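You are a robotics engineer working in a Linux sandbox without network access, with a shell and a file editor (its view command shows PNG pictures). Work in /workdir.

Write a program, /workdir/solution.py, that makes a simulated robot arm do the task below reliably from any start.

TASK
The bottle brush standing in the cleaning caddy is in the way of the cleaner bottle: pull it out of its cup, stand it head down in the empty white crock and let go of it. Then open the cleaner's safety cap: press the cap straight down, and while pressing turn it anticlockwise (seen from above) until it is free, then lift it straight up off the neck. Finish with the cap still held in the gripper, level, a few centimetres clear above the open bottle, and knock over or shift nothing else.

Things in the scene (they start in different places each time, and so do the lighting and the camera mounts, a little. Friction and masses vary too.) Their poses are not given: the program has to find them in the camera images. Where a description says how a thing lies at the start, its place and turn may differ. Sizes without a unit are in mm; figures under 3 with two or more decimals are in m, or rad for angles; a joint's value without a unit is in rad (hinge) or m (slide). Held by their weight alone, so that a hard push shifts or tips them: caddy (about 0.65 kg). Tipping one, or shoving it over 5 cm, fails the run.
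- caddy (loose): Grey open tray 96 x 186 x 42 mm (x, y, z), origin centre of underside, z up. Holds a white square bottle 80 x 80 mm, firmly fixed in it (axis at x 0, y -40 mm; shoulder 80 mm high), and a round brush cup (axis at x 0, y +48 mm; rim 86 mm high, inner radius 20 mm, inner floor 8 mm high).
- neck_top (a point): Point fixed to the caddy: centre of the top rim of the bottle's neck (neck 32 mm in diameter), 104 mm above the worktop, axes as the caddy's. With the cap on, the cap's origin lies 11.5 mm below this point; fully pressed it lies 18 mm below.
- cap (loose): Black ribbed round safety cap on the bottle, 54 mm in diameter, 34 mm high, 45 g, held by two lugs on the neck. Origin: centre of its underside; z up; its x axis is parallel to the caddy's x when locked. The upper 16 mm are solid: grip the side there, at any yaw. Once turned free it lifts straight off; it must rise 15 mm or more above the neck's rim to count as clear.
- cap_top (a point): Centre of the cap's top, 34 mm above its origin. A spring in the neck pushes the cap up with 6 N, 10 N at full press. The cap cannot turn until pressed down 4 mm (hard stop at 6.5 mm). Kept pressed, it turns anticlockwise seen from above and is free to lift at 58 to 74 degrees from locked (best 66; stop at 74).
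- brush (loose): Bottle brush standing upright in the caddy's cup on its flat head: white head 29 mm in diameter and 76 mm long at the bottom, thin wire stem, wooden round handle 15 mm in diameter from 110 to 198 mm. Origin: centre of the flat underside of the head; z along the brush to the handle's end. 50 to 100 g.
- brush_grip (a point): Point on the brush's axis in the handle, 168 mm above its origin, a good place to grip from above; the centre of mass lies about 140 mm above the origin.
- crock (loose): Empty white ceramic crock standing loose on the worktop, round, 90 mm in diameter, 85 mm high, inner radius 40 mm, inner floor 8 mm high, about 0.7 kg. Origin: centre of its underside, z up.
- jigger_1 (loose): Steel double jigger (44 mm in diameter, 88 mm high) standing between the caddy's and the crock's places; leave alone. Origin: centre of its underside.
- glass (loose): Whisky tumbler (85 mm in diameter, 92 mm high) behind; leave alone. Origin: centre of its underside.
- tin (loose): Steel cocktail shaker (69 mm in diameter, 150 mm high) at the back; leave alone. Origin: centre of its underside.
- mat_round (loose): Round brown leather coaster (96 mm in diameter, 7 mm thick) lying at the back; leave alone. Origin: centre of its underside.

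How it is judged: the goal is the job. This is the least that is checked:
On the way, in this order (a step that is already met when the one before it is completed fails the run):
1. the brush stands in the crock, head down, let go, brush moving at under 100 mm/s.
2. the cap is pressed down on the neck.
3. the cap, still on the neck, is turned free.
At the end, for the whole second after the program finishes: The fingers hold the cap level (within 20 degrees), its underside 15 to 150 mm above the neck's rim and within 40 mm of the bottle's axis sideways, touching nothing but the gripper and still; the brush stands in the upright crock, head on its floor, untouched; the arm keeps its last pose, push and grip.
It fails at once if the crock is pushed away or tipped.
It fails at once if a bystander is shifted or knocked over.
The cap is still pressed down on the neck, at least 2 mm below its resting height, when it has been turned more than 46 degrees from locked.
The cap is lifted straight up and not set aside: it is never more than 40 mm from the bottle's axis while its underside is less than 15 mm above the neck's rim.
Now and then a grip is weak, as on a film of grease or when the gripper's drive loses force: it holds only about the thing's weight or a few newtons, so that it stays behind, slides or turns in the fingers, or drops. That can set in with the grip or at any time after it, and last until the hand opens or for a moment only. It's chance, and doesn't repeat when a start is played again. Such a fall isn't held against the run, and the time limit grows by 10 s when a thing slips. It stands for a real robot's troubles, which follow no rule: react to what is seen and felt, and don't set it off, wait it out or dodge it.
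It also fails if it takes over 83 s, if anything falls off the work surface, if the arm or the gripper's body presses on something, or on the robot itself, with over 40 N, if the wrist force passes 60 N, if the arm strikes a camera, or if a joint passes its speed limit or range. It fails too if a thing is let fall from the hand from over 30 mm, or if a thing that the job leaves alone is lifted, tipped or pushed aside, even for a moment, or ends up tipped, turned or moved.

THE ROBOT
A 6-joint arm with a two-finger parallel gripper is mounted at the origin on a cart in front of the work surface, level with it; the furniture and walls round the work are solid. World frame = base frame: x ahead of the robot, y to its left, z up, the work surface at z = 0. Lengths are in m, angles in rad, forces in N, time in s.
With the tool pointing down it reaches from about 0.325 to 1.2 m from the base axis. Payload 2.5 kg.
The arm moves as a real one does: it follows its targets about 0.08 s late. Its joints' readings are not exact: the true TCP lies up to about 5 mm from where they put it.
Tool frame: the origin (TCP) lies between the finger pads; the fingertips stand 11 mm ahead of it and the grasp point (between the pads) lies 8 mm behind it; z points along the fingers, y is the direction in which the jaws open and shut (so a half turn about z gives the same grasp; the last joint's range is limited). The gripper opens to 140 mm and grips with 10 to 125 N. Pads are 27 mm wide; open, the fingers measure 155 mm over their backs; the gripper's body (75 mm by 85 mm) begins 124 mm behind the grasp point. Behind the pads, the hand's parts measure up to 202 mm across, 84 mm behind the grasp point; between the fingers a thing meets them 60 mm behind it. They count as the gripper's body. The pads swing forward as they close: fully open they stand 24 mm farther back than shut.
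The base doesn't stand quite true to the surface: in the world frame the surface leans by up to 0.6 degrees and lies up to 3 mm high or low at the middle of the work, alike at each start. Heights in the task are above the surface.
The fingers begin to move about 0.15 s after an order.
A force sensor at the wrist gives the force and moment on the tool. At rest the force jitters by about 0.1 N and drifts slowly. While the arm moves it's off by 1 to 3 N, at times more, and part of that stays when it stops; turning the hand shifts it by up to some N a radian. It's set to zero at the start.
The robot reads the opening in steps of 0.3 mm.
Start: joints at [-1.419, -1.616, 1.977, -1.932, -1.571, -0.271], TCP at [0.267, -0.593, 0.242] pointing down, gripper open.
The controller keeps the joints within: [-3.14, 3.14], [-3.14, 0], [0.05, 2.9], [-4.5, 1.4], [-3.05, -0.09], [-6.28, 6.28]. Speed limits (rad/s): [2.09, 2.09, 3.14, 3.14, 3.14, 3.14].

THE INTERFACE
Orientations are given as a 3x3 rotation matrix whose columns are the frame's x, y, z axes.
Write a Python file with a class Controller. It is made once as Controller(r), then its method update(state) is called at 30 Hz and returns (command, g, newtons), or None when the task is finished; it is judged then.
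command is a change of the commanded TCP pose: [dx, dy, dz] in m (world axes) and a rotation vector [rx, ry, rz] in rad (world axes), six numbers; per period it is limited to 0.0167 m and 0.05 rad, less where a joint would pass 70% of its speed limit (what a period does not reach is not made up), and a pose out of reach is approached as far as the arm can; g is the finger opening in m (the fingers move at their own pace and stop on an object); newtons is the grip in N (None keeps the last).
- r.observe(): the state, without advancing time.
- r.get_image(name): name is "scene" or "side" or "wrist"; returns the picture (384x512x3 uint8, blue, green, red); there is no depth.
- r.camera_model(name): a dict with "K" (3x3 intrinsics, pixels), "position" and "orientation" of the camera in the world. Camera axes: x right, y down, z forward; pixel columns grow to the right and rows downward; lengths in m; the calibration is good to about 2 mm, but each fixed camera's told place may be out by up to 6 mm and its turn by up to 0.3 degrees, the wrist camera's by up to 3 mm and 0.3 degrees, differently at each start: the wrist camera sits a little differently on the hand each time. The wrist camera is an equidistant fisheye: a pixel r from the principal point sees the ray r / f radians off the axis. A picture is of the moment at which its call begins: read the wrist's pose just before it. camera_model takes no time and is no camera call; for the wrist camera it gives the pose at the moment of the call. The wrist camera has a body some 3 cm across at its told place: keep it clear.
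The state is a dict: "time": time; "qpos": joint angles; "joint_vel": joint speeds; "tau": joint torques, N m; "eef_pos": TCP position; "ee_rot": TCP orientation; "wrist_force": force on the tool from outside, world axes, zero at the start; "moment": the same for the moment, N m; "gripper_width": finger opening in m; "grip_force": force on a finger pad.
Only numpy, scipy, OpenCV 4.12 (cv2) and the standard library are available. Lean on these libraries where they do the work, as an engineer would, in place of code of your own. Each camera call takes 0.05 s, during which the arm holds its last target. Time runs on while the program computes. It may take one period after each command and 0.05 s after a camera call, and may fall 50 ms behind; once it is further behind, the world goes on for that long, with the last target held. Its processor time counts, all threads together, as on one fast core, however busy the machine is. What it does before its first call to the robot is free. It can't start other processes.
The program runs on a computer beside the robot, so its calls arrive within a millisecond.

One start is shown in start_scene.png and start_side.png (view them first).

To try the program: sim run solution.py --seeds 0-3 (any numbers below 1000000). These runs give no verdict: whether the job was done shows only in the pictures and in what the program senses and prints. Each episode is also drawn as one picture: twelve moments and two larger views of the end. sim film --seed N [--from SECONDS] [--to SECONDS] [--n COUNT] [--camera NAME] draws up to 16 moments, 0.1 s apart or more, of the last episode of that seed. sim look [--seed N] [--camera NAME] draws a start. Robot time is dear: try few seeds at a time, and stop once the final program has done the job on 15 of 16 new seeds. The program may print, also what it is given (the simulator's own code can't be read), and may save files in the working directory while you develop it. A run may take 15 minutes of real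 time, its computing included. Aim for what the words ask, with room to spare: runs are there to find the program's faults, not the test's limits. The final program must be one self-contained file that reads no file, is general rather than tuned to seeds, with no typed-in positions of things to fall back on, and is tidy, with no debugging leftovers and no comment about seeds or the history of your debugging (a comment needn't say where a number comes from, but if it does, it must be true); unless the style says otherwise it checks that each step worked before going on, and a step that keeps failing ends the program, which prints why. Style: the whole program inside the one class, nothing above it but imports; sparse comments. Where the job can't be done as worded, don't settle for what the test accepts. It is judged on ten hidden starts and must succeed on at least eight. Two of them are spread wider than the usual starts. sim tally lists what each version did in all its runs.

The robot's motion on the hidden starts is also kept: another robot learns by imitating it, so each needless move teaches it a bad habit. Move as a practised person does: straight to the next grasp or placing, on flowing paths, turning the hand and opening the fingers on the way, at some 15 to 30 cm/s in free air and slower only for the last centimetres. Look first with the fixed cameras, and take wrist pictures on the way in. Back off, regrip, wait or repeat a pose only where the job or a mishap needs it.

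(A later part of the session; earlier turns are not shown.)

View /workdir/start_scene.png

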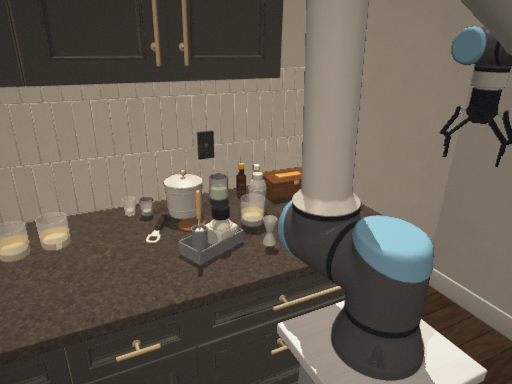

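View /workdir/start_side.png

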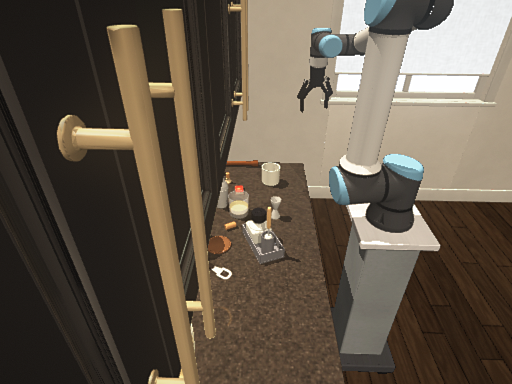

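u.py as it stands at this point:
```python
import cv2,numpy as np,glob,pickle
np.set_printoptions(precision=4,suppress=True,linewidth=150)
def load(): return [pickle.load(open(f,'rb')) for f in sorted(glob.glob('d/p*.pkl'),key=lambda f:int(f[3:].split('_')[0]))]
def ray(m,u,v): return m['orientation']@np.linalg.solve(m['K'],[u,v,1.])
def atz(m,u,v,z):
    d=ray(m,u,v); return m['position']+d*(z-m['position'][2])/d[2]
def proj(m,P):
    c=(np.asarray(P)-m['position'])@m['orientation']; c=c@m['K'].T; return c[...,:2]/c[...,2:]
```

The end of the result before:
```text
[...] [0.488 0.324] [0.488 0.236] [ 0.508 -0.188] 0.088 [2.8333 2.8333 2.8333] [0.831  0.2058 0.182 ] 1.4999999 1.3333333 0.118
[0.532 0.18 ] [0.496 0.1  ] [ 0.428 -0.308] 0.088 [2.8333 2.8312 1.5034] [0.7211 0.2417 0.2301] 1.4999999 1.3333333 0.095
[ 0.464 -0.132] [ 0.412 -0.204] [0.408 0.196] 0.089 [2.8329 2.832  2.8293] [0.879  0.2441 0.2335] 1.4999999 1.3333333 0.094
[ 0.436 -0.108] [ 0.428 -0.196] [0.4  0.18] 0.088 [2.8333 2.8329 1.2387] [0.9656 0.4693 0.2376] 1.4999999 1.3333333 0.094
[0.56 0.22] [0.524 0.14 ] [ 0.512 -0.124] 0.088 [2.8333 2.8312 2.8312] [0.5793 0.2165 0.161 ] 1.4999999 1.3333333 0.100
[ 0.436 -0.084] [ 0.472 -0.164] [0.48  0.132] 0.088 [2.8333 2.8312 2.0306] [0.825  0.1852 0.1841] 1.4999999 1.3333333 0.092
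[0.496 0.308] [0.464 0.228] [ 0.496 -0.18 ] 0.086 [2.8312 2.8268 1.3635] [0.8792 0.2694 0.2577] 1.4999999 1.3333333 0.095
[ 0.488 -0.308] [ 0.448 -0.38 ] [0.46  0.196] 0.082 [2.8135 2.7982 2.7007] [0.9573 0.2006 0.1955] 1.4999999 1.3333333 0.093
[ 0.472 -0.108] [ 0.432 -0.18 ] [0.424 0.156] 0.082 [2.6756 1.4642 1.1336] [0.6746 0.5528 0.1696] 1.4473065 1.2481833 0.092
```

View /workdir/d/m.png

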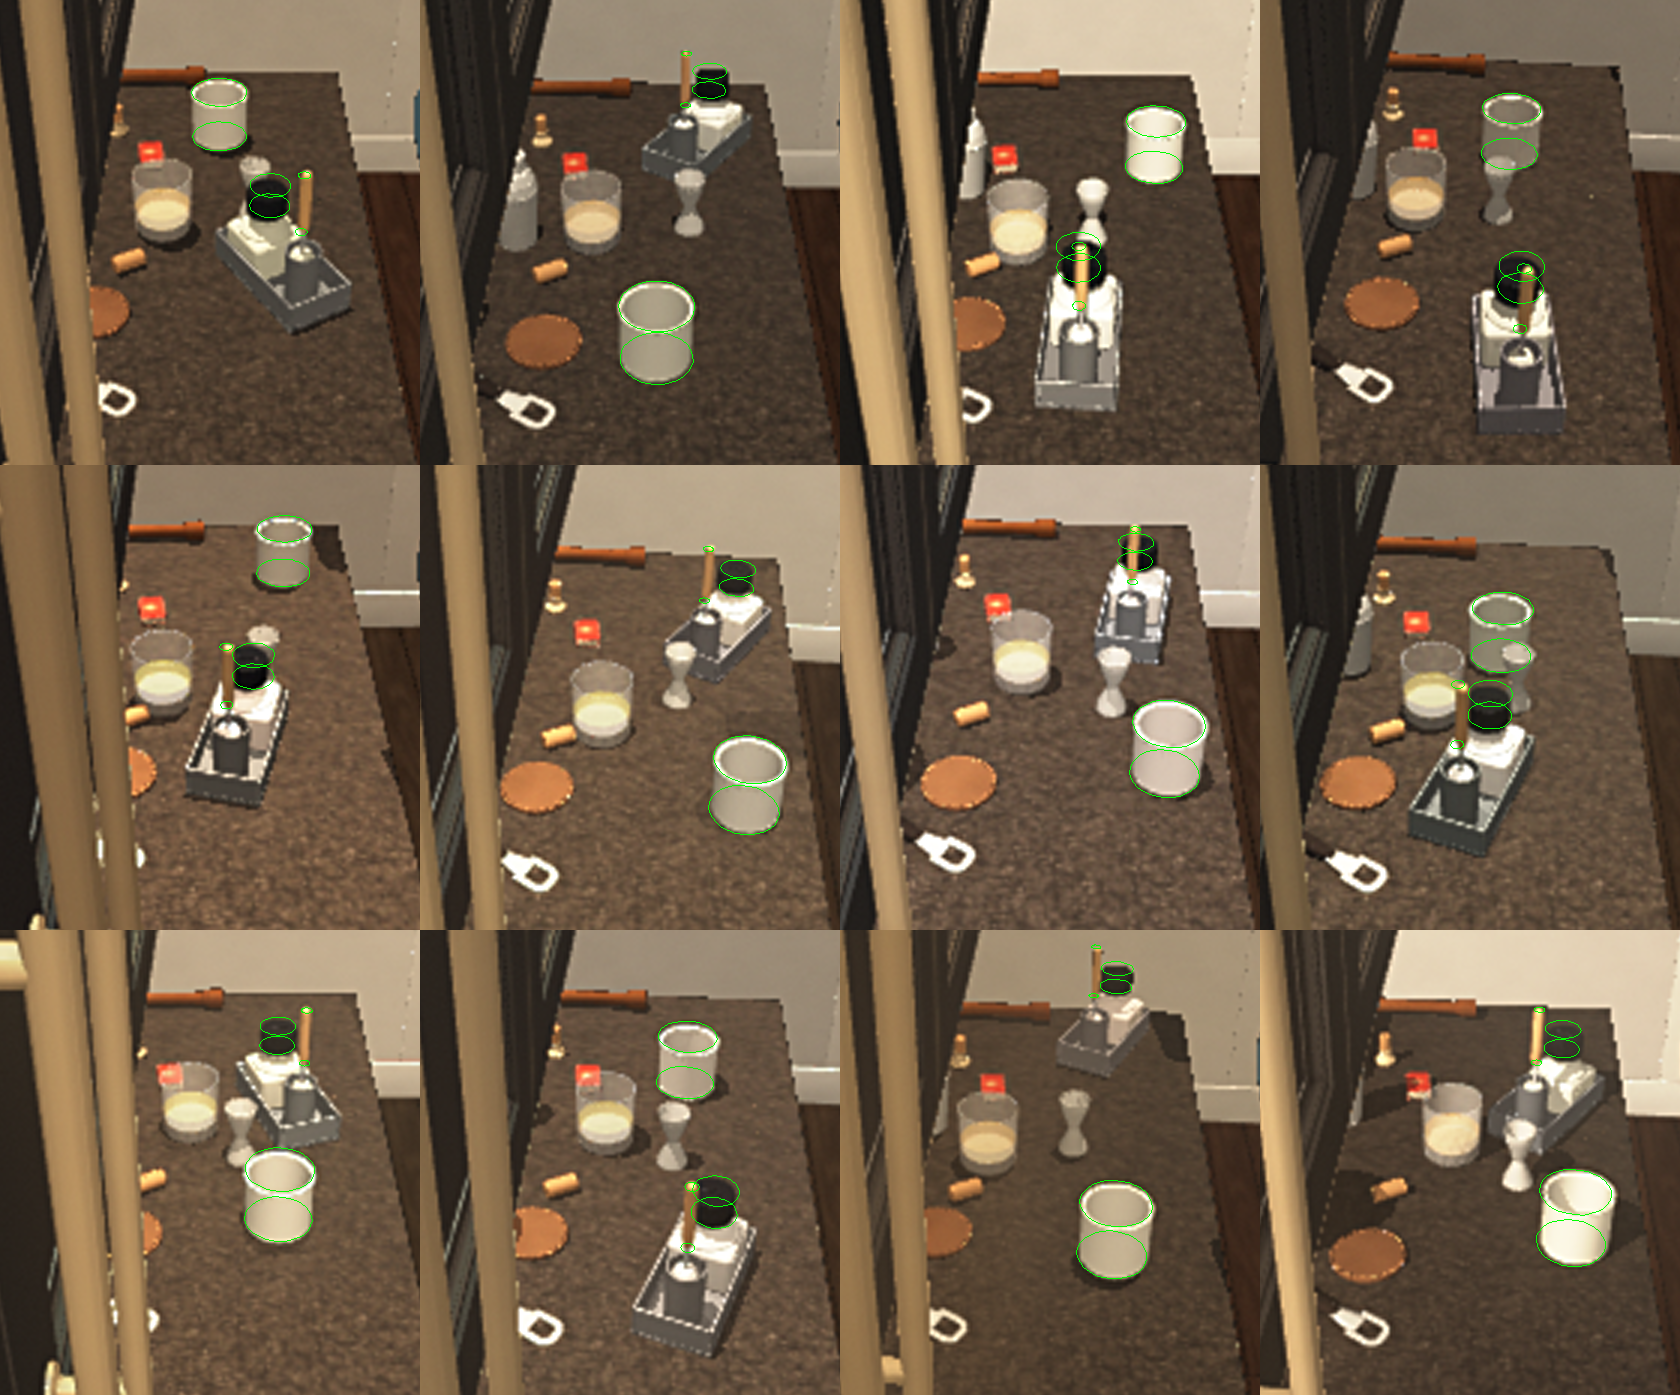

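```bash
cd /workdir; cat > kin.py <<'E'
import numpy as np
def fk(q,all=False):
    d=[.1807,0,0,.17415,.11985,.11655];a=[0,-.6127,-.57155,0,0,0];al=[np.pi/2,0,0,np.pi/2,-np.pi/2,0]
    T=np.diag([-1.,-1,1,1]);o=[]
    for i in range(6):
        c,s,ca,sa=np.cos(q[i]),np.sin(q[i]),np.cos(al[i]),np.sin(al[i])
        T=T@np.array([[c,-s*ca,s*sa,a[i]*c],[s,c*ca,-c*sa,a[i]*s],[0,sa,ca,d[i]],[0,0,0,1]]);o.append(T)
    return o if all else T
if __name__=='__main__':
    for T in fk([-1.419,-1.6163,1.9774,-1.9319,-1.5708,-.271],1): print(T[:3,3].round(4))
    print(T.round(3))
E
python3 kin.py
cat > wrap.py <<'E'


import pickle as _pk, os as _os, time as _tm
_Base = Controller
class _R:
    def __init__(s, r, f): s.r, s.f = r, f
    def observe(s): return s.r.observe()
    def camera_model(s, n): return s.r.camera_model(n)
    def get_image(s, n):
        st = s.r.observe(); m = s.r.camera_model(n); im = s.r.get_image(n)
        _pk.dump(('im', n, st, m, im), s.f); s.f.flush(); return im
class Controller(_Base):
    def __init__(s, r):
        fn = '/workdir/logs/%d_%d.pkl' % (_tm.time() % 1e6, _os.getpid()); print('LOG', fn)
        s._f = open(fn, 'wb'); np.set_printoptions(precision=4, suppress=True)
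        super().__init__(_R(r, s._f))
    def update(s, st):
        t = _tm.process_time()
        o = super().update(st)
        _pk.dump(('st', st, o, s.pos.copy(), s.rot.as_matrix(), _tm.process_time() - t), s._f); s._f.flush()
        return o
E
mkdir -p logs
cat > sk.py <<'E'
import cv2
import numpy as np
from scipy.spatial.transform import Rotation, Slerp


class Controller:
    def __init__(self, r):
        cv2.setNumThreads(0)
        self.r = r
        self.state = r.observe()
        self.pos = np.array(self.state["eef_pos"])
        self.rot = Rotation.from_matrix(self.state["ee_rot"])
        self.opening, self.grip = 0.14, 30.0
        self.job = self.run()

    def update(self, state):
        self.state = state
        return next(self.job, None)

    def step(self, pos=None, rot=None):
        move = np.zeros(3) if pos is None else pos - self.pos
        turn = np.zeros(3) if rot is None else (rot * self.rot.inv()).as_rotvec()
        move = move * min(1, 0.016 / (np.linalg.norm(move) + 1e-12))
        turn = turn * min(1, 0.048 / (np.linalg.norm(turn) + 1e-12))
        self.pos = self.pos + move
        self.rot = Rotation.from_rotvec(turn) * self.rot
        return np.r_[move, turn], self.opening, self.grip

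    def hand(self, yaw, lean):
        return Rotation.from_euler("xyz", [np.pi, lean, yaw])

    def glide(self, pts, rot, speed=.28, every=8):
        pts=np.array([self.pos,*pts])
        out=[pts[:1]]
        t=np.linspace(0,1,24)[:,None]
        for a,b,c in zip(pts,pts[1:],pts[2:]):
            ra=min(.1,np.linalg.norm(a-b)*.5); rc=min(.1,np.linalg.norm(c-b)*.5)
            p=b+(a-b)/np.linalg.norm(a-b)*ra; q=b+(c-b)/np.linalg.norm(c-b)*rc
            out.append((1-t)**2*p+2*t*(1-t)*b+t*t*q)
        P=np.vstack(out+[pts[-1:]])
        s=np.r_[0,np.cumsum(np.linalg.norm(np.diff(P,axis=0),axis=1))]
        L=s[-1]; sl=Slerp([0,1],Rotation.concatenate([self.rot,rot]))
        ang=(rot*self.rot.inv()).magnitude()
        speed=min(speed,1.2*.8*L/(1.5*ang+1e-6))
        u=0;v=0;k=0
        while u<L:
            v=min(v+.8/30,speed,np.sqrt(2*.4*(L-u))+.005); u=min(L,u+v/30); f=min(1,u/L/.8)
            k+=1
            if k%every==0: self.r.get_image('wrist')
            yield self.step(np.array([np.interp(u,s,P[:,i]) for i in range(3)]),sl(f*f*(3-2*f)))
        for _ in range(12): yield self.step()
        self.r.get_image('wrist')

    def run(self):
        b,c,k,*_=coarse(self.r.get_image('side'),self.r.camera_model('side'))
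        self.r.get_image('wrist')
        print(b,c,k)
        Z=np.array([0,0,1.])
        lean=np.arcsin(np.clip((max(b[0],k[0])-.49)/.25,0,.35))
        R=self.hand(np.pi,lean)
        print(lean,R.as_matrix())
        self.opening=.075
        yield from self.glide([b+.28*Z,b+.23*Z],R)
        self.opening=.015
        yield from self.glide([b+.32*Z,k+.32*Z,k+.18*Z],R)
        self.opening=.09
        lean=np.arcsin(np.clip((c[0]-.49)/.3,0,.35))
        yield from self.glide([k+.27*Z,c+.27*Z,c+.22*Z],self.hand(np.pi-.58,lean))
E
(cat sk.py; sed -n '/^def maps/,/^if __name/p' c2.py | head -n -1; cat wrap.py) > dev.py; sim run dev.py --seeds 1-2
```

```text
[0.     0.     0.1807]
[-0.0042  0.0275  0.7928]
[ 0.0766 -0.501   0.5908]
[ 0.2488 -0.4747  0.5908]
[ 0.2669 -0.5931  0.5908]
[ 0.2669 -0.5931  0.4743]
[[-0.912 -0.41  -0.     0.267]
 [-0.41   0.912 -0.    -0.593]
 [ 0.    -0.    -1.     0.474]
 [ 0.     0.     0.     1.   ]]
seed 1: ran (12.22 s, 0.05 s of it while the program computed)
  peaks (forces smoothed over 0.04 s; joint_speed as a share of its limit): {'wrist_N': 4.73, 'joint_speed': 0.48}
  printed:
    LOG /workdir/logs/217121_1518.pkl
    [0.428 0.14  0.   ] [0.464 0.06  0.   ] [ 0.532 -0.26   0.   ]
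    0.16880046 [[-0.9858  0.      0.168 ]
     [ 0.      1.      0.    ]
     [-0.168   0.     -0.9858]]
seed 2: ran (12.9 s)
  peaks (forces smoothed over 0.04 s; joint_speed as a share of its limit): {'wrist_N': 4.82, 'joint_speed': 0.53}
  printed:
    LOG /workdir/logs/217121_1519.pkl
    [0.536 0.284 0.   ] [0.536 0.196 0.   ] [ 0.416 -0.156  0.   ]
    0.1850544 [[-0.9829  0.      0.184 ]
     [ 0.      1.      0.    ]
     [-0.184   0.     -0.9829]]
seed 1 drawn, picture: /workdir/pics/film_14_1.png
seed 2 drawn, picture: /workdir/pics/film_14_2.png
2 run
```

```bash
cd /workdir; cat >> u.py <<'E'
def log(fn):
    o=[];f=open(fn,'rb')
    while 1:
        try:o.append(pickle.load(f))
        except Exception:break
    return [x[1:] for x in o if x[0]=='im'],[x[1:] for x in o if x[0]=='st']
def tile(a,n):
    a=list(a)
    while len(a)%n:a.append(a[0]*0)
    return np.vstack([np.hstack(a[i:i+n]) for i in range(0,len(a),n)])
E
python3 -c "
from u import *
for j,f in enumerate(sorted(glob.glob('logs/*'))):
  I,S=log(f); W=[x for x in I if x[0]=='wrist']; print(len(W))
  cv2.imwrite('d/w%d.png'%j,tile([w[3] for w in W[5::2]][:16],4))
for st,o,p,R,c in S[:140]: print('%.3f'%st['time'],(p-st['eef_pos'])*1e3,st['joint_vel'][0].round(2),st['wrist_force'].round(1),round(st['gripper_width'],4))
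"; python3 -c "import matplotlib"
```

View /workdir/d/w0.png

View /workdir/pics/film_14_2.png

```text
33
35
0.000 [0.2608 0.849  0.0366] -0.0 [0. 0. 0.] 0.1399
0.133 [0.7696 2.5349 0.1049] 0.0 [-0.  -0.4 -0.1] 0.1399
0.167 [1.4522 4.8183 0.1835] 0.01 [-0.3 -0.7 -0. ] 0.1399
0.200 [2.2946 7.4045 0.327 ] 0.02 [-0.5 -1.1 -0.1] 0.1399
0.233 [ 3.1111 10.0828  0.4481] 0.04 [-0.4 -1.2  0. ] 0.1399
0.267 [ 3.9416 12.7523  0.5977] 0.06 [-0.2 -2.  -0.3] 0.1378
0.300 [ 4.7976 15.4456  0.7212] 0.08 [-0.6 -1.5 -0.7] 0.1301
0.333 [ 5.6519 18.093   0.9291] 0.1 [-0.6 -1.3 -0.9] 0.122
0.417 [ 4.8635 15.9609  0.6434] 0.05 [ 0.1 -0.6 -0.8] 0.1011
0.450 [ 6.5152 21.163   0.9686] 0.1 [-0.7 -3.7 -1. ] 0.0927
0.483 [ 7.677  24.9157  1.1243] 0.14 [-0.6 -2.3 -0.4] 0.0843
0.517 [ 8.3038 26.9586  1.2489] 0.17 [-0.6 -2.3 -0.8] 0.0768
0.550 [ 8.5914 27.8934  1.2574] 0.2 [ 0.1 -0.5  0.4] 0.0752
0.583 [ 8.6594 28.2218  1.2842] 0.21 [ 0.5 -0.3  0.2] 0.0752
0.617 [ 8.6701 28.2975  1.2643] 0.21 [-0.6  0.2 -0.3] 0.0752
0.650 [ 8.6258 28.2985  1.1996] 0.22 [-0.8  0.7  0.2] 0.0752
0.733 [ 6.1006 20.1948  0.6813] 0.09 [ 0.3 -0.5  0.3] 0.0752
0.767 [ 7.476  24.5195  0.9618] 0.14 [-0.9 -4.2 -0.7] 0.0752
0.800 [ 8.1955 26.8762  1.0827] 0.19 [-0.9 -2.4  1.1] 0.0752
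0.833 [ 8.5153 27.8502  1.1613] 0.22 [-0.2 -1.7  0.2] 0.0752
0.867 [ 8.5997 28.1945  1.1649] 0.23 [ 0.5 -1.3  0.1] 0.0752
0.900 [ 8.6286 28.2536  1.2092] 0.24 [ 0.5 -1.4  0.4] 0.0752
0.933 [ 8.6202 28.2785  1.1888] 0.24 [-0.5 -0.9 -0. ] 0.0752
0.967 [ 8.6064 28.2474  1.1932] 0.24 [-0.7 -0.4  1.6] 0.0752
1.050 [ 6.1351 20.1829  0.7079] 0.1 [-0.1 -0.7  0.4] 0.0752
1.083 [ 7.4946 24.5579  0.9305] 0.16 [-0.9 -4.4 -0.3] 0.0752
1.117 [ 8.1897 26.8574  1.1143] 0.21 [-0.4 -2.6  0.3] 0.0752
1.150 [ 8.4796 27.84    1.1487] 0.24 [-0.7 -2.1  1.1] 0.0752
1.183 [ 8.5754 28.1632  1.1907] 0.26 [-1.4 -1.8 -0.7] 0.0752
1.217 [ 8.5996 28.2812  1.1994] 0.27 [-1.2 -1.8  0.1] 0.0752
1.250 [ 8.5902 28.2599  1.1976] 0.27 [-0.6 -1.2 -0.7] 0.0752
1.283 [ 8.5912 28.2801  1.1731] 0.28 [-0.4 -2.2 -0.2] 0.0752
1.367 [ 6.1756 20.2262  0.7066] 0.12 [-0.9 -1.1 -0.8] 0.0752
1.400 [ 7.5022 24.5686  0.9305] 0.19 [-0.7 -4.9 -1.2] 0.0752
1.433 [ 8.1952 26.8227  1.1439] 0.25 [-0.7 -3.1 -1.4] 0.0752
1.467 [ 8.4541 27.8036  1.1881] 0.28 [-0.4 -1.5 -1.2] 0.0752
1.500 [ 8.5741 28.1862  1.2038] 0.3 [-0.1 -1.9 -0.9] 0.0752
1.533 [ 8.5655 28.2571  1.2044] 0.32 [-0.3 -0.6 -1.7] 0.0752
1.567 [ 8.5813 28.2949  1.183 ] 0.33 [-1.4 -0.4 -0.1] 0.0752
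1.600 [ 8.5853 28.2833  1.1891] 0.34 [-0.6 -0.1 -0.5] 0.0752
1.683 [ 6.2088 20.219   0.7506] 0.15 [-1.3 -1.3 -0.4] 0.0752
1.717 [ 7.5032 24.5508  0.9434] 0.23 [-1.6 -4.8 -1.2] 0.0752
1.750 [ 8.1579 26.8733  1.0648] 0.31 [-1.5 -3.7 -0.4] 0.0752
1.783 [ 8.44   27.8123  1.1796] 0.35 [-1.1 -1.8 -0.8] 0.0752
1.817 [ 8.545  28.1707  1.2176] 0.38 [-0.6 -0.7 -0.8] 0.0752
1.850 [ 8.5747 28.2764  1.2301] 0.4 [-1.  -1.1 -0.6] 0.0752
1.883 [ 8.5721 28.3095  1.1871] 0.41 [-1.1 -1.4  0.8] 0.0752
1.917 [ 8.56   28.3082  1.175 ] 0.43 [-2.4 -1.8  1.1] 0.0752
2.000 [ 6.2264 20.2351  0.7584] 0.19 [-2.8 -0.8 -0.3] 0.0752
2.033 [ 7.5066 24.5695  0.956 ] 0.3 [-2.4 -4.1 -0.3] 0.0752
2.067 [ 8.1509 26.872   1.08  ] 0.4 [-1.3 -3.6 -1. ] 0.0752
2.100 [ 8.4015 27.8593  1.138 ] 0.46 [-1.3 -2.  -0.7] 0.0752
2.133 [ 8.5055 28.2099  1.1684] 0.5 [-1.8 -1.  -0.6] 0.0752
2.167 [ 8.5411 28.3329  1.182 ] 0.52 [-2.3 -0.7 -0. ] 0.0752
2.200 [ 8.5537 28.3219  1.2044] 0.54 [-2.1 -0.2 -0.9] 0.0752
2.233 [ 8.5501 28.3322  1.2004] 0.56 [-2.3 -0.6 -0.6] 0.0752
2.317 [ 6.2521 20.2191  0.8042] 0.26 [-2.5 -1.5 -0.3] 0.0752
2.350 [ 7.5356 24.5058  1.0185] 0.39 [-2.7 -3.8 -0.2] 0.0752
2.383 [ 8.1569 26.8515  1.1074] 0.53 [-3.7 -3.4 -0.3] 0.0752
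2.417 [ 8.3969 27.8593  1.1567] 0.6 [-3.5 -1.3  0. ] 0.0752
2.450 [ 8.4938 28.2265  1.1828] 0.65 [-2.8 -1.6 -0.4] 0.0752
2.483 [ 8.5399 28.3718  1.178 ] 0.68 [-2.6 -1.4  0. ] 0.0752
2.517 [ 8.5471 28.3833  1.1883] 0.7 [-2.3 -1.4  0.5] 0.0752
2.550 [ 8.5514 28.3672  1.1893] 0.72 [-3.2 -1.4  0.5] 0.0752
2.633 [ 6.2796 20.2443  0.8219] 0.32 [-3.3 -2.3  0.1] 0.0752
2.667 [ 7.5436 24.4907  1.0642] 0.49 [-4.1 -4.1 -0.9] 0.0752
2.700 [ 8.1667 26.8234  1.1531] 0.64 [-3.4 -3.2 -0.6] 0.0752
2.733 [ 8.4243 27.8602  1.1877] 0.72 [-2.  -1.1 -1.6] 0.0752
2.767 [ 8.4999 28.2522  1.1994] 0.77 [-2.8 -0.  -1.6] 0.0752
2.800 [ 8.548  28.365   1.1874] 0.79 [-3.4 -1.1 -1.7] 0.0752
2.833 [ 8.5584 28.3938  1.1821] 0.8 [-3.6 -0.1 -1.2] 0.0752
2.867 [ 8.5602 28.3894  1.161 ] 0.81 [-3.4 -0.4 -0.1] 0.0752
2.950 [ 6.2817 20.2635  0.7982] 0.36 [-3.7 -2.2  0.1] 0.0752
2.983 [ 7.5772 24.4487  1.0301] 0.53 [-3.7 -4.  -0.4] 0.0752
3.017 [ 8.2108 26.7905  1.1544] 0.68 [-3.1 -2.9 -0.5] 0.0752
3.050 [ 8.4547 27.853   1.1671] 0.76 [-2.9 -2.6 -0.1] 0.0752
3.083 [ 8.524  28.2537  1.1713] 0.79 [-2.8 -0.7 -0.4] 0.0752
3.117 [ 8.5712 28.381   1.1622] 0.8 [-2.7 -0.4 -0.3] 0.0752
3.150 [ 8.5838 28.4153  1.1508] 0.8 [-2.4 -1.   0.3] 0.0752
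3.183 [ 8.5755 28.4135  1.137 ] 0.79 [-2.6 -1.1 -0.1] 0.0752
3.267 [ 6.2564 20.3103  0.7496] 0.34 [-3.7 -2.1 -0.3] 0.0752
3.300 [ 7.5861 24.4638  1.0347] 0.5 [-3.7 -4.4 -0.4] 0.0752
3.333 [ 8.2648 26.7626  1.1851] 0.63 [-2.9 -3.1 -0.3] 0.0752
3.367 [ 8.483  27.8078  1.1716] 0.69 [-3.5 -2.1 -0. ] 0.0752
3.400 [ 8.5419 28.2337  1.1155] 0.71 [-3.1 -1.   0. ] 0.0752
3.433 [ 8.5866 28.3771  1.1334] 0.72 [-3.3  0.1 -0.1] 0.0752
3.467 [ 8.6079 28.3903  1.1434] 0.71 [-4.  -0.2 -0. ] 0.0752
3.500 [ 8.5943 28.3751  1.1103] 0.69 [-3.2 -0.2 -0. ] 0.0752
3.583 [ 6.2051 20.3546  0.7629] 0.29 [-3.1 -1.9  0.1] 0.0752
3.617 [ 7.5936 24.4956  1.0613] 0.43 [-4.6 -4.2 -0.5] 0.0752
3.650 [ 8.2664 26.7667  1.1876] 0.54 [-3.5 -3.2 -0.5] 0.0752
3.683 [ 8.5272 27.796   1.2071] 0.59 [-3.6 -2.6  0.3] 0.0752
3.717 [ 8.5808 28.2252  1.1131] 0.6 [-3.1 -1.6  0.3] 0.0752
3.750 [ 8.5938 28.3623  0.9591] 0.6 [-3.3 -0.4  0.3] 0.0752
3.783 [ 8.5762 28.4071  0.6596] 0.6 [-3.9  0.2  0.3] 0.0752
3.817 [ 8.5834 28.3816  0.2793] 0.58 [-3.1 -0.1  0.5] 0.0752
3.900 [ 6.1475 20.3867 -0.388 ] 0.25 [-3.3 -1.6  0.2] 0.0752
3.933 [ 7.4861 24.3185 -0.7938] 0.37 [-3.5 -3.2  0. ] 0.0752
3.967 [ 7.9507 25.9098 -1.5092] 0.46 [-3.3 -1.8 -0.3] 0.0752
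4.000 [ 7.8516 25.8491 -2.3736] 0.49 [-2.6 -0.  -0. ] 0.0752
4.033 [ 7.4766 24.8886 -3.4038] 0.48 [-1.6 -0.6 -0.4] 0.0752
4.067 [ 6.9945 23.4372 -4.6053] 0.46 [-1.6 -0.4 -0.7] 0.0752
4.100 [ 6.4479 21.6493 -6.0838] 0.43 [-2.7 -0.1  0.2] 0.0752
4.133 [ 5.741  19.3994 -8.0422] 0.39 [-3.2  0.   0.4] 0.0752
4.217 [ 3.2255 10.3851 -8.3563] 0.15 [-3.  -0.5 -0.6] 0.0752
4.250 [  2.6579   8.5988 -12.0615] 0.18 [-3.2 -1.   1.6] 0.0752
4.283 [  1.3928   5.2074 -14.4873] 0.17 [-2.1  1.2  1.9] 0.0752
4.317 [  0.3933   2.4487 -15.1252] 0.11 [-2.1  1.7  1.4] 0.0752
4.350 [ -0.0229   0.8583 -14.3626] 0.05 [-2.8  1.1 -0.3] 0.0752
4.383 [ -0.0512   0.1925 -12.8807] 0.02 [-3.4  0.2 -0.8] 0.0752
4.417 [  0.0048  -0.0066 -11.2107] 0.01 [-3.6 -0.5 -1.1] 0.0752
4.450 [ 0.1008 -0.0629 -9.4792] 0.0 [-2.9  0.2 -1. ] 0.0752
4.533 [ 0.3742  0.0527 -4.6189] 0.0 [-3.8 -0.4 -1.2] 0.0752
4.567 [ 0.2569  0.0339 -4.6103] 0.0 [-2.6 -0.1  0.4] 0.0752
4.600 [ 0.083  -0.0142 -3.2605] 0.0 [-2.7 -0.3  0.3] 0.0752
4.633 [ 0.0445  0.0058 -1.7223] -0.0 [-2.9 -0.4 -0.4] 0.0752
4.667 [ 0.1474  0.0367 -0.5537] 0.0 [-2.8 -0.4 -0.9] 0.0752
4.700 [ 0.1892  0.0554 -0.0331] -0.0 [-3.1 -0.6 -0.5] 0.0752
4.733 [0.1702 0.0493 0.1499] -0.0 [-2.8 -0.4 -0.2] 0.0752
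4.767 [0.1148 0.0549 0.153 ] -0.0 [-2.8 -0.3 -0.2] 0.0752
4.800 [0.0683 0.0169 0.0804] 0.0 [-2.8 -0.4 -0.2] 0.0752
4.833 [0.0423 0.017  0.0388] -0.0 [-2.7 -0.4 -0.1] 0.0752
4.867 [0.0214 0.0121 0.0213] 0.0 [-2.8 -0.4 -0.2] 0.0752
4.900 [-0.0035  0.0175 -0.0114] 0.0 [-3.  -0.4 -0.2] 0.0752
4.933 [0.0192 0.0178 0.0036] -0.0 [-2.8 -0.5 -0.1] 0.0752
4.967 [0.0203 0.0113 0.0028] -0.0 [-2.8 -0.5 -0.1] 0.0752
5.000 [ 0.0061  0.0185 -0.0135] -0.0 [-2.9 -0.3 -0.2] 0.0752
5.033 [0.0305 0.014  0.9061] 0.0 [-3.1 -0.4 -0.3] 0.0752
5.117 [0.0324 0.0106 2.6507] -0.0 [-2.8 -0.6 -0.5] 0.0752
5.150 [0.1023 0.0504 5.1041] -0.0 [-3.  -0.6 -1.2] 0.0752
5.183 [0.1824 0.0486 7.8707] -0.0 [-2.9 -0.6 -1.7] 0.0752
5.217 [ 0.2541  0.0787 10.7505] -0.0 [-2.9 -0.5 -2.1] 0.0752
5.250 [ 0.3092  0.0966 13.6743] -0.0 [-2.6 -0.1 -1.6] 0.0728
5.283 [ 0.3152  0.0868 16.5178] 0.0 [-2.8 -0.4 -1.8] 0.065
5.317 [ 0.3333  0.0951 19.4   ] -0.0 [-2.7 -0.1 -2.6] 0.057
5.400 [-0.3289 -0.0633 16.3274] -0.0 [-2.5  0.5  1. ] 0.0361
5.433 [-0.125  -0.1761 22.1171] 0.0 [-3.1 -0.  -3.5] 0.0276
5.467 [-0.2912 -2.2574 26.1961] -0.0 [-3.3 -0.5 -3.6] 0.0192
5.500 [-1.4066 -6.6549 27.2457] -0.01 [-4.   0.7 -2.6] 0.0155
5.533 [ -3.0726 -12.4258  25.3011] -0.08 [-3.4  2.4 -0.8] 0.0152
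Traceback (most recent call last):
  File "<string>", line 1, in <module>
    import matplotlib
ModuleNotFoundError: No module named 'matplotlib'
```

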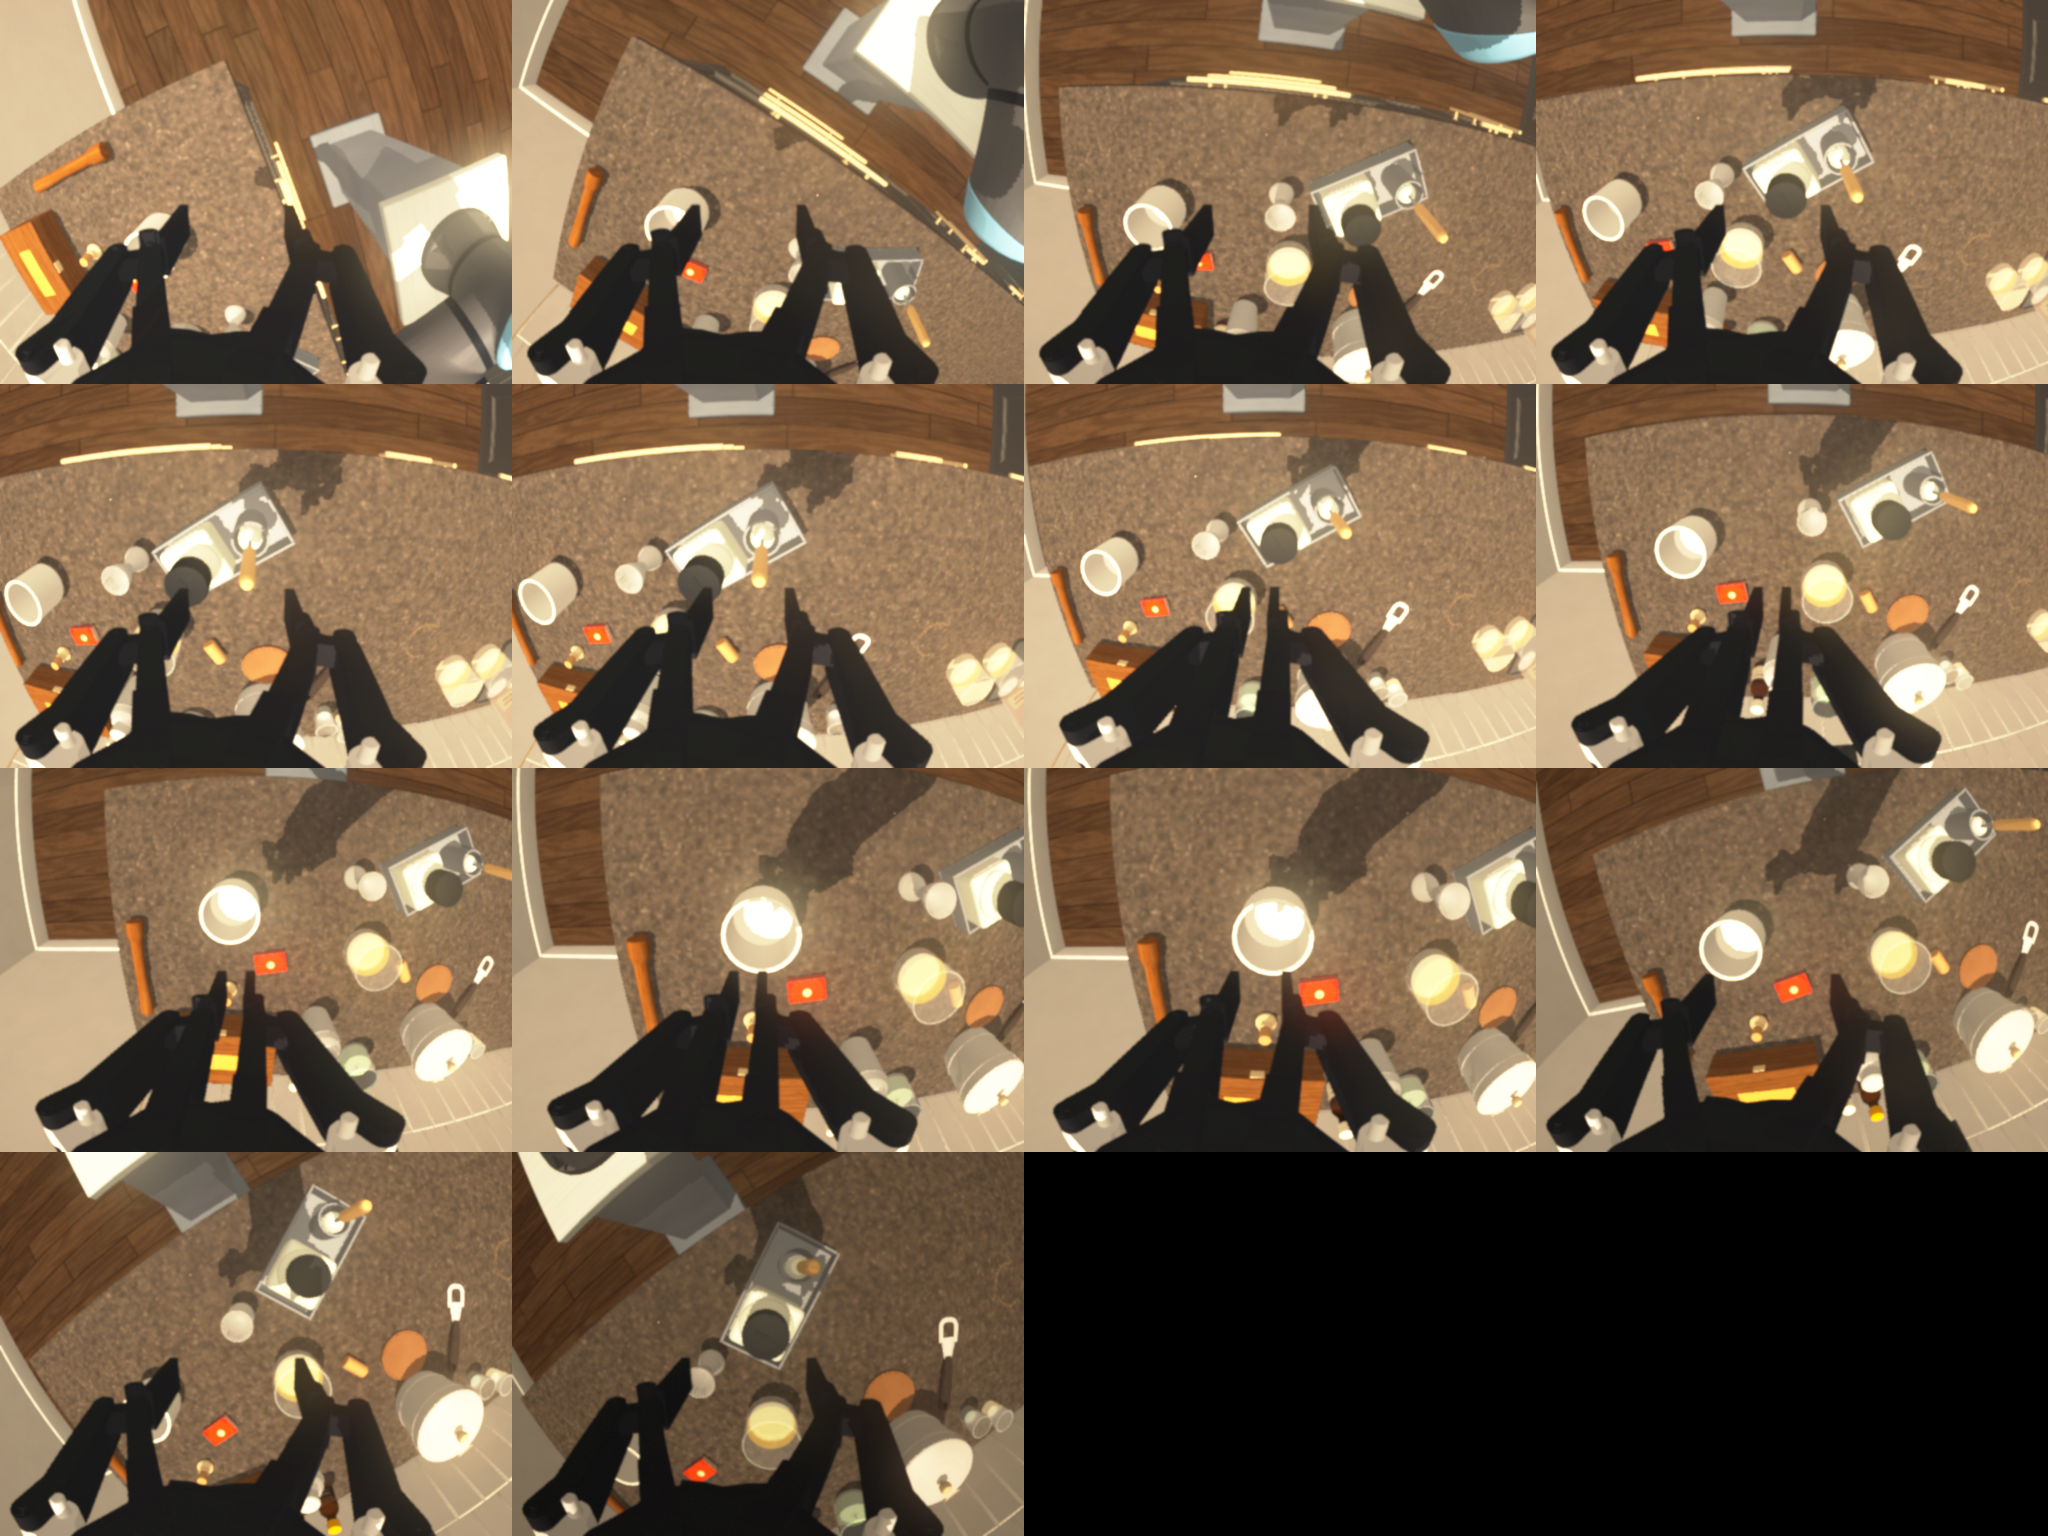

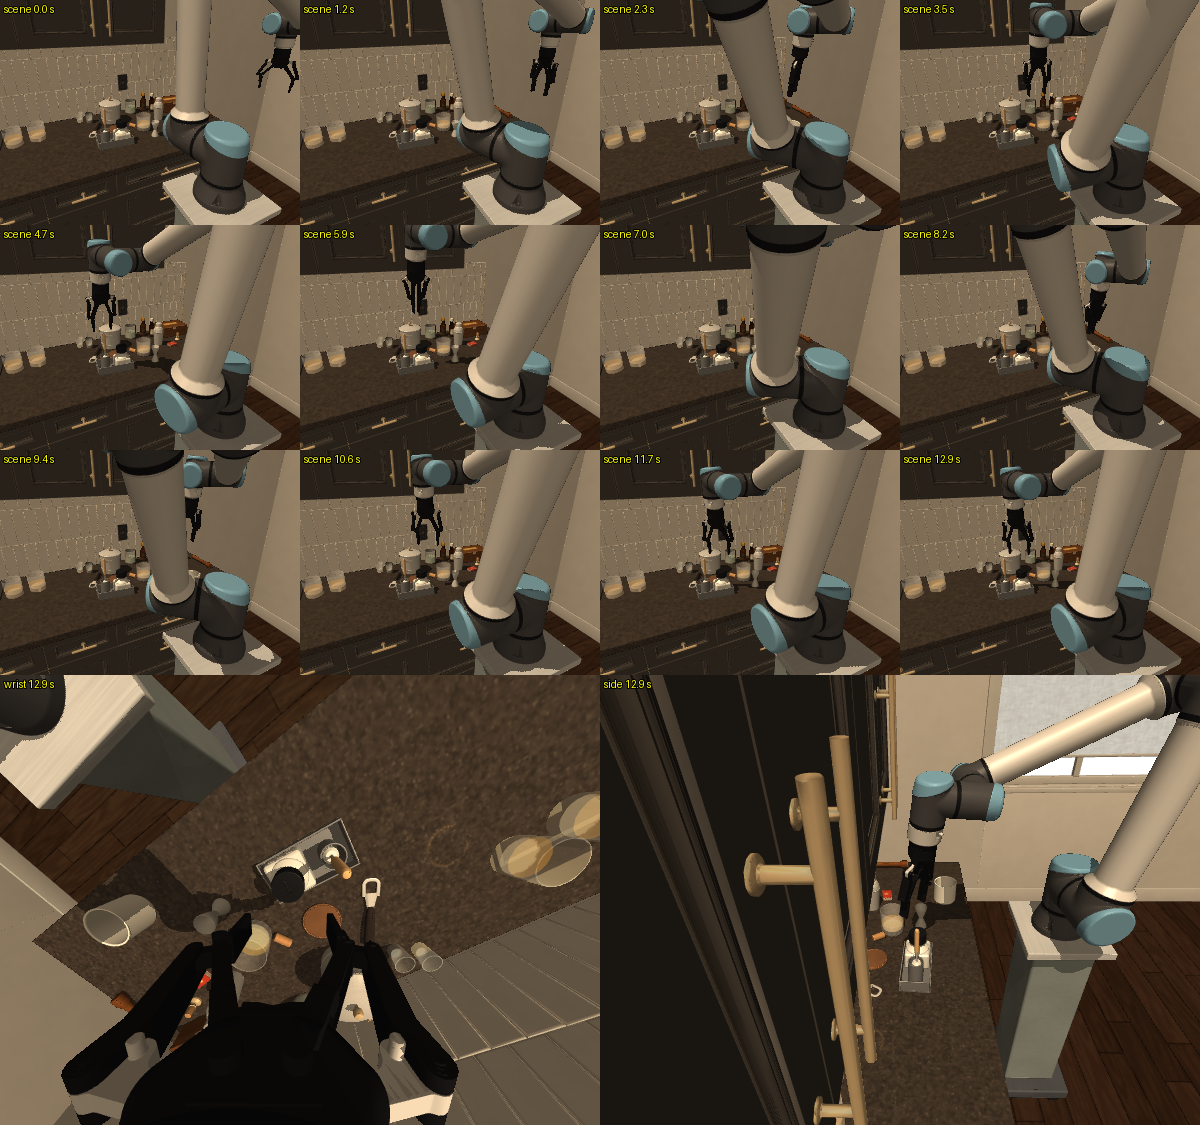

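```bash
cd /workdir; cat >> u.py <<'E'
def fproj(m,P):
    c=(np.asarray(P)-m['position'])@m['orientation']; r=np.hypot(c[...,0],c[...,1])+1e-12
    return c[...,:2]*(np.arctan2(r,c[...,2])/r*m['K'][0,0])[...,None]+m['K'][:2,2]
E
python3 -c "
from u import *
D=load()
A=np.mean([d['wrist'] for d in D],0).astype(np.uint8)
o=[]
for im0 in (A,D[1]['wrist']):
  im=cv2.resize(im0,None,fx=6,fy=6,interpolation=cv2.INTER_CUBIC); d=D[0];st=d['st']
  for s in(-1,1):
    for x in(-.0135,.0135):
      for y in (.07,.0775):
        for z in (-.013,-.03,-.05):
          p=fproj(d['wrist_m'],st['eef_pos']+st['ee_rot']@[x,s*y,z])*6+2.5; cv2.circle(im,tuple(p.round().astype(int)),2,(0,255,0),-1)
  o.append(im[195*6:290*6,90*6:390*6])
cv2.imwrite('d/m.png',np.vstack(o))
"
```

View /workdir/d/m.png

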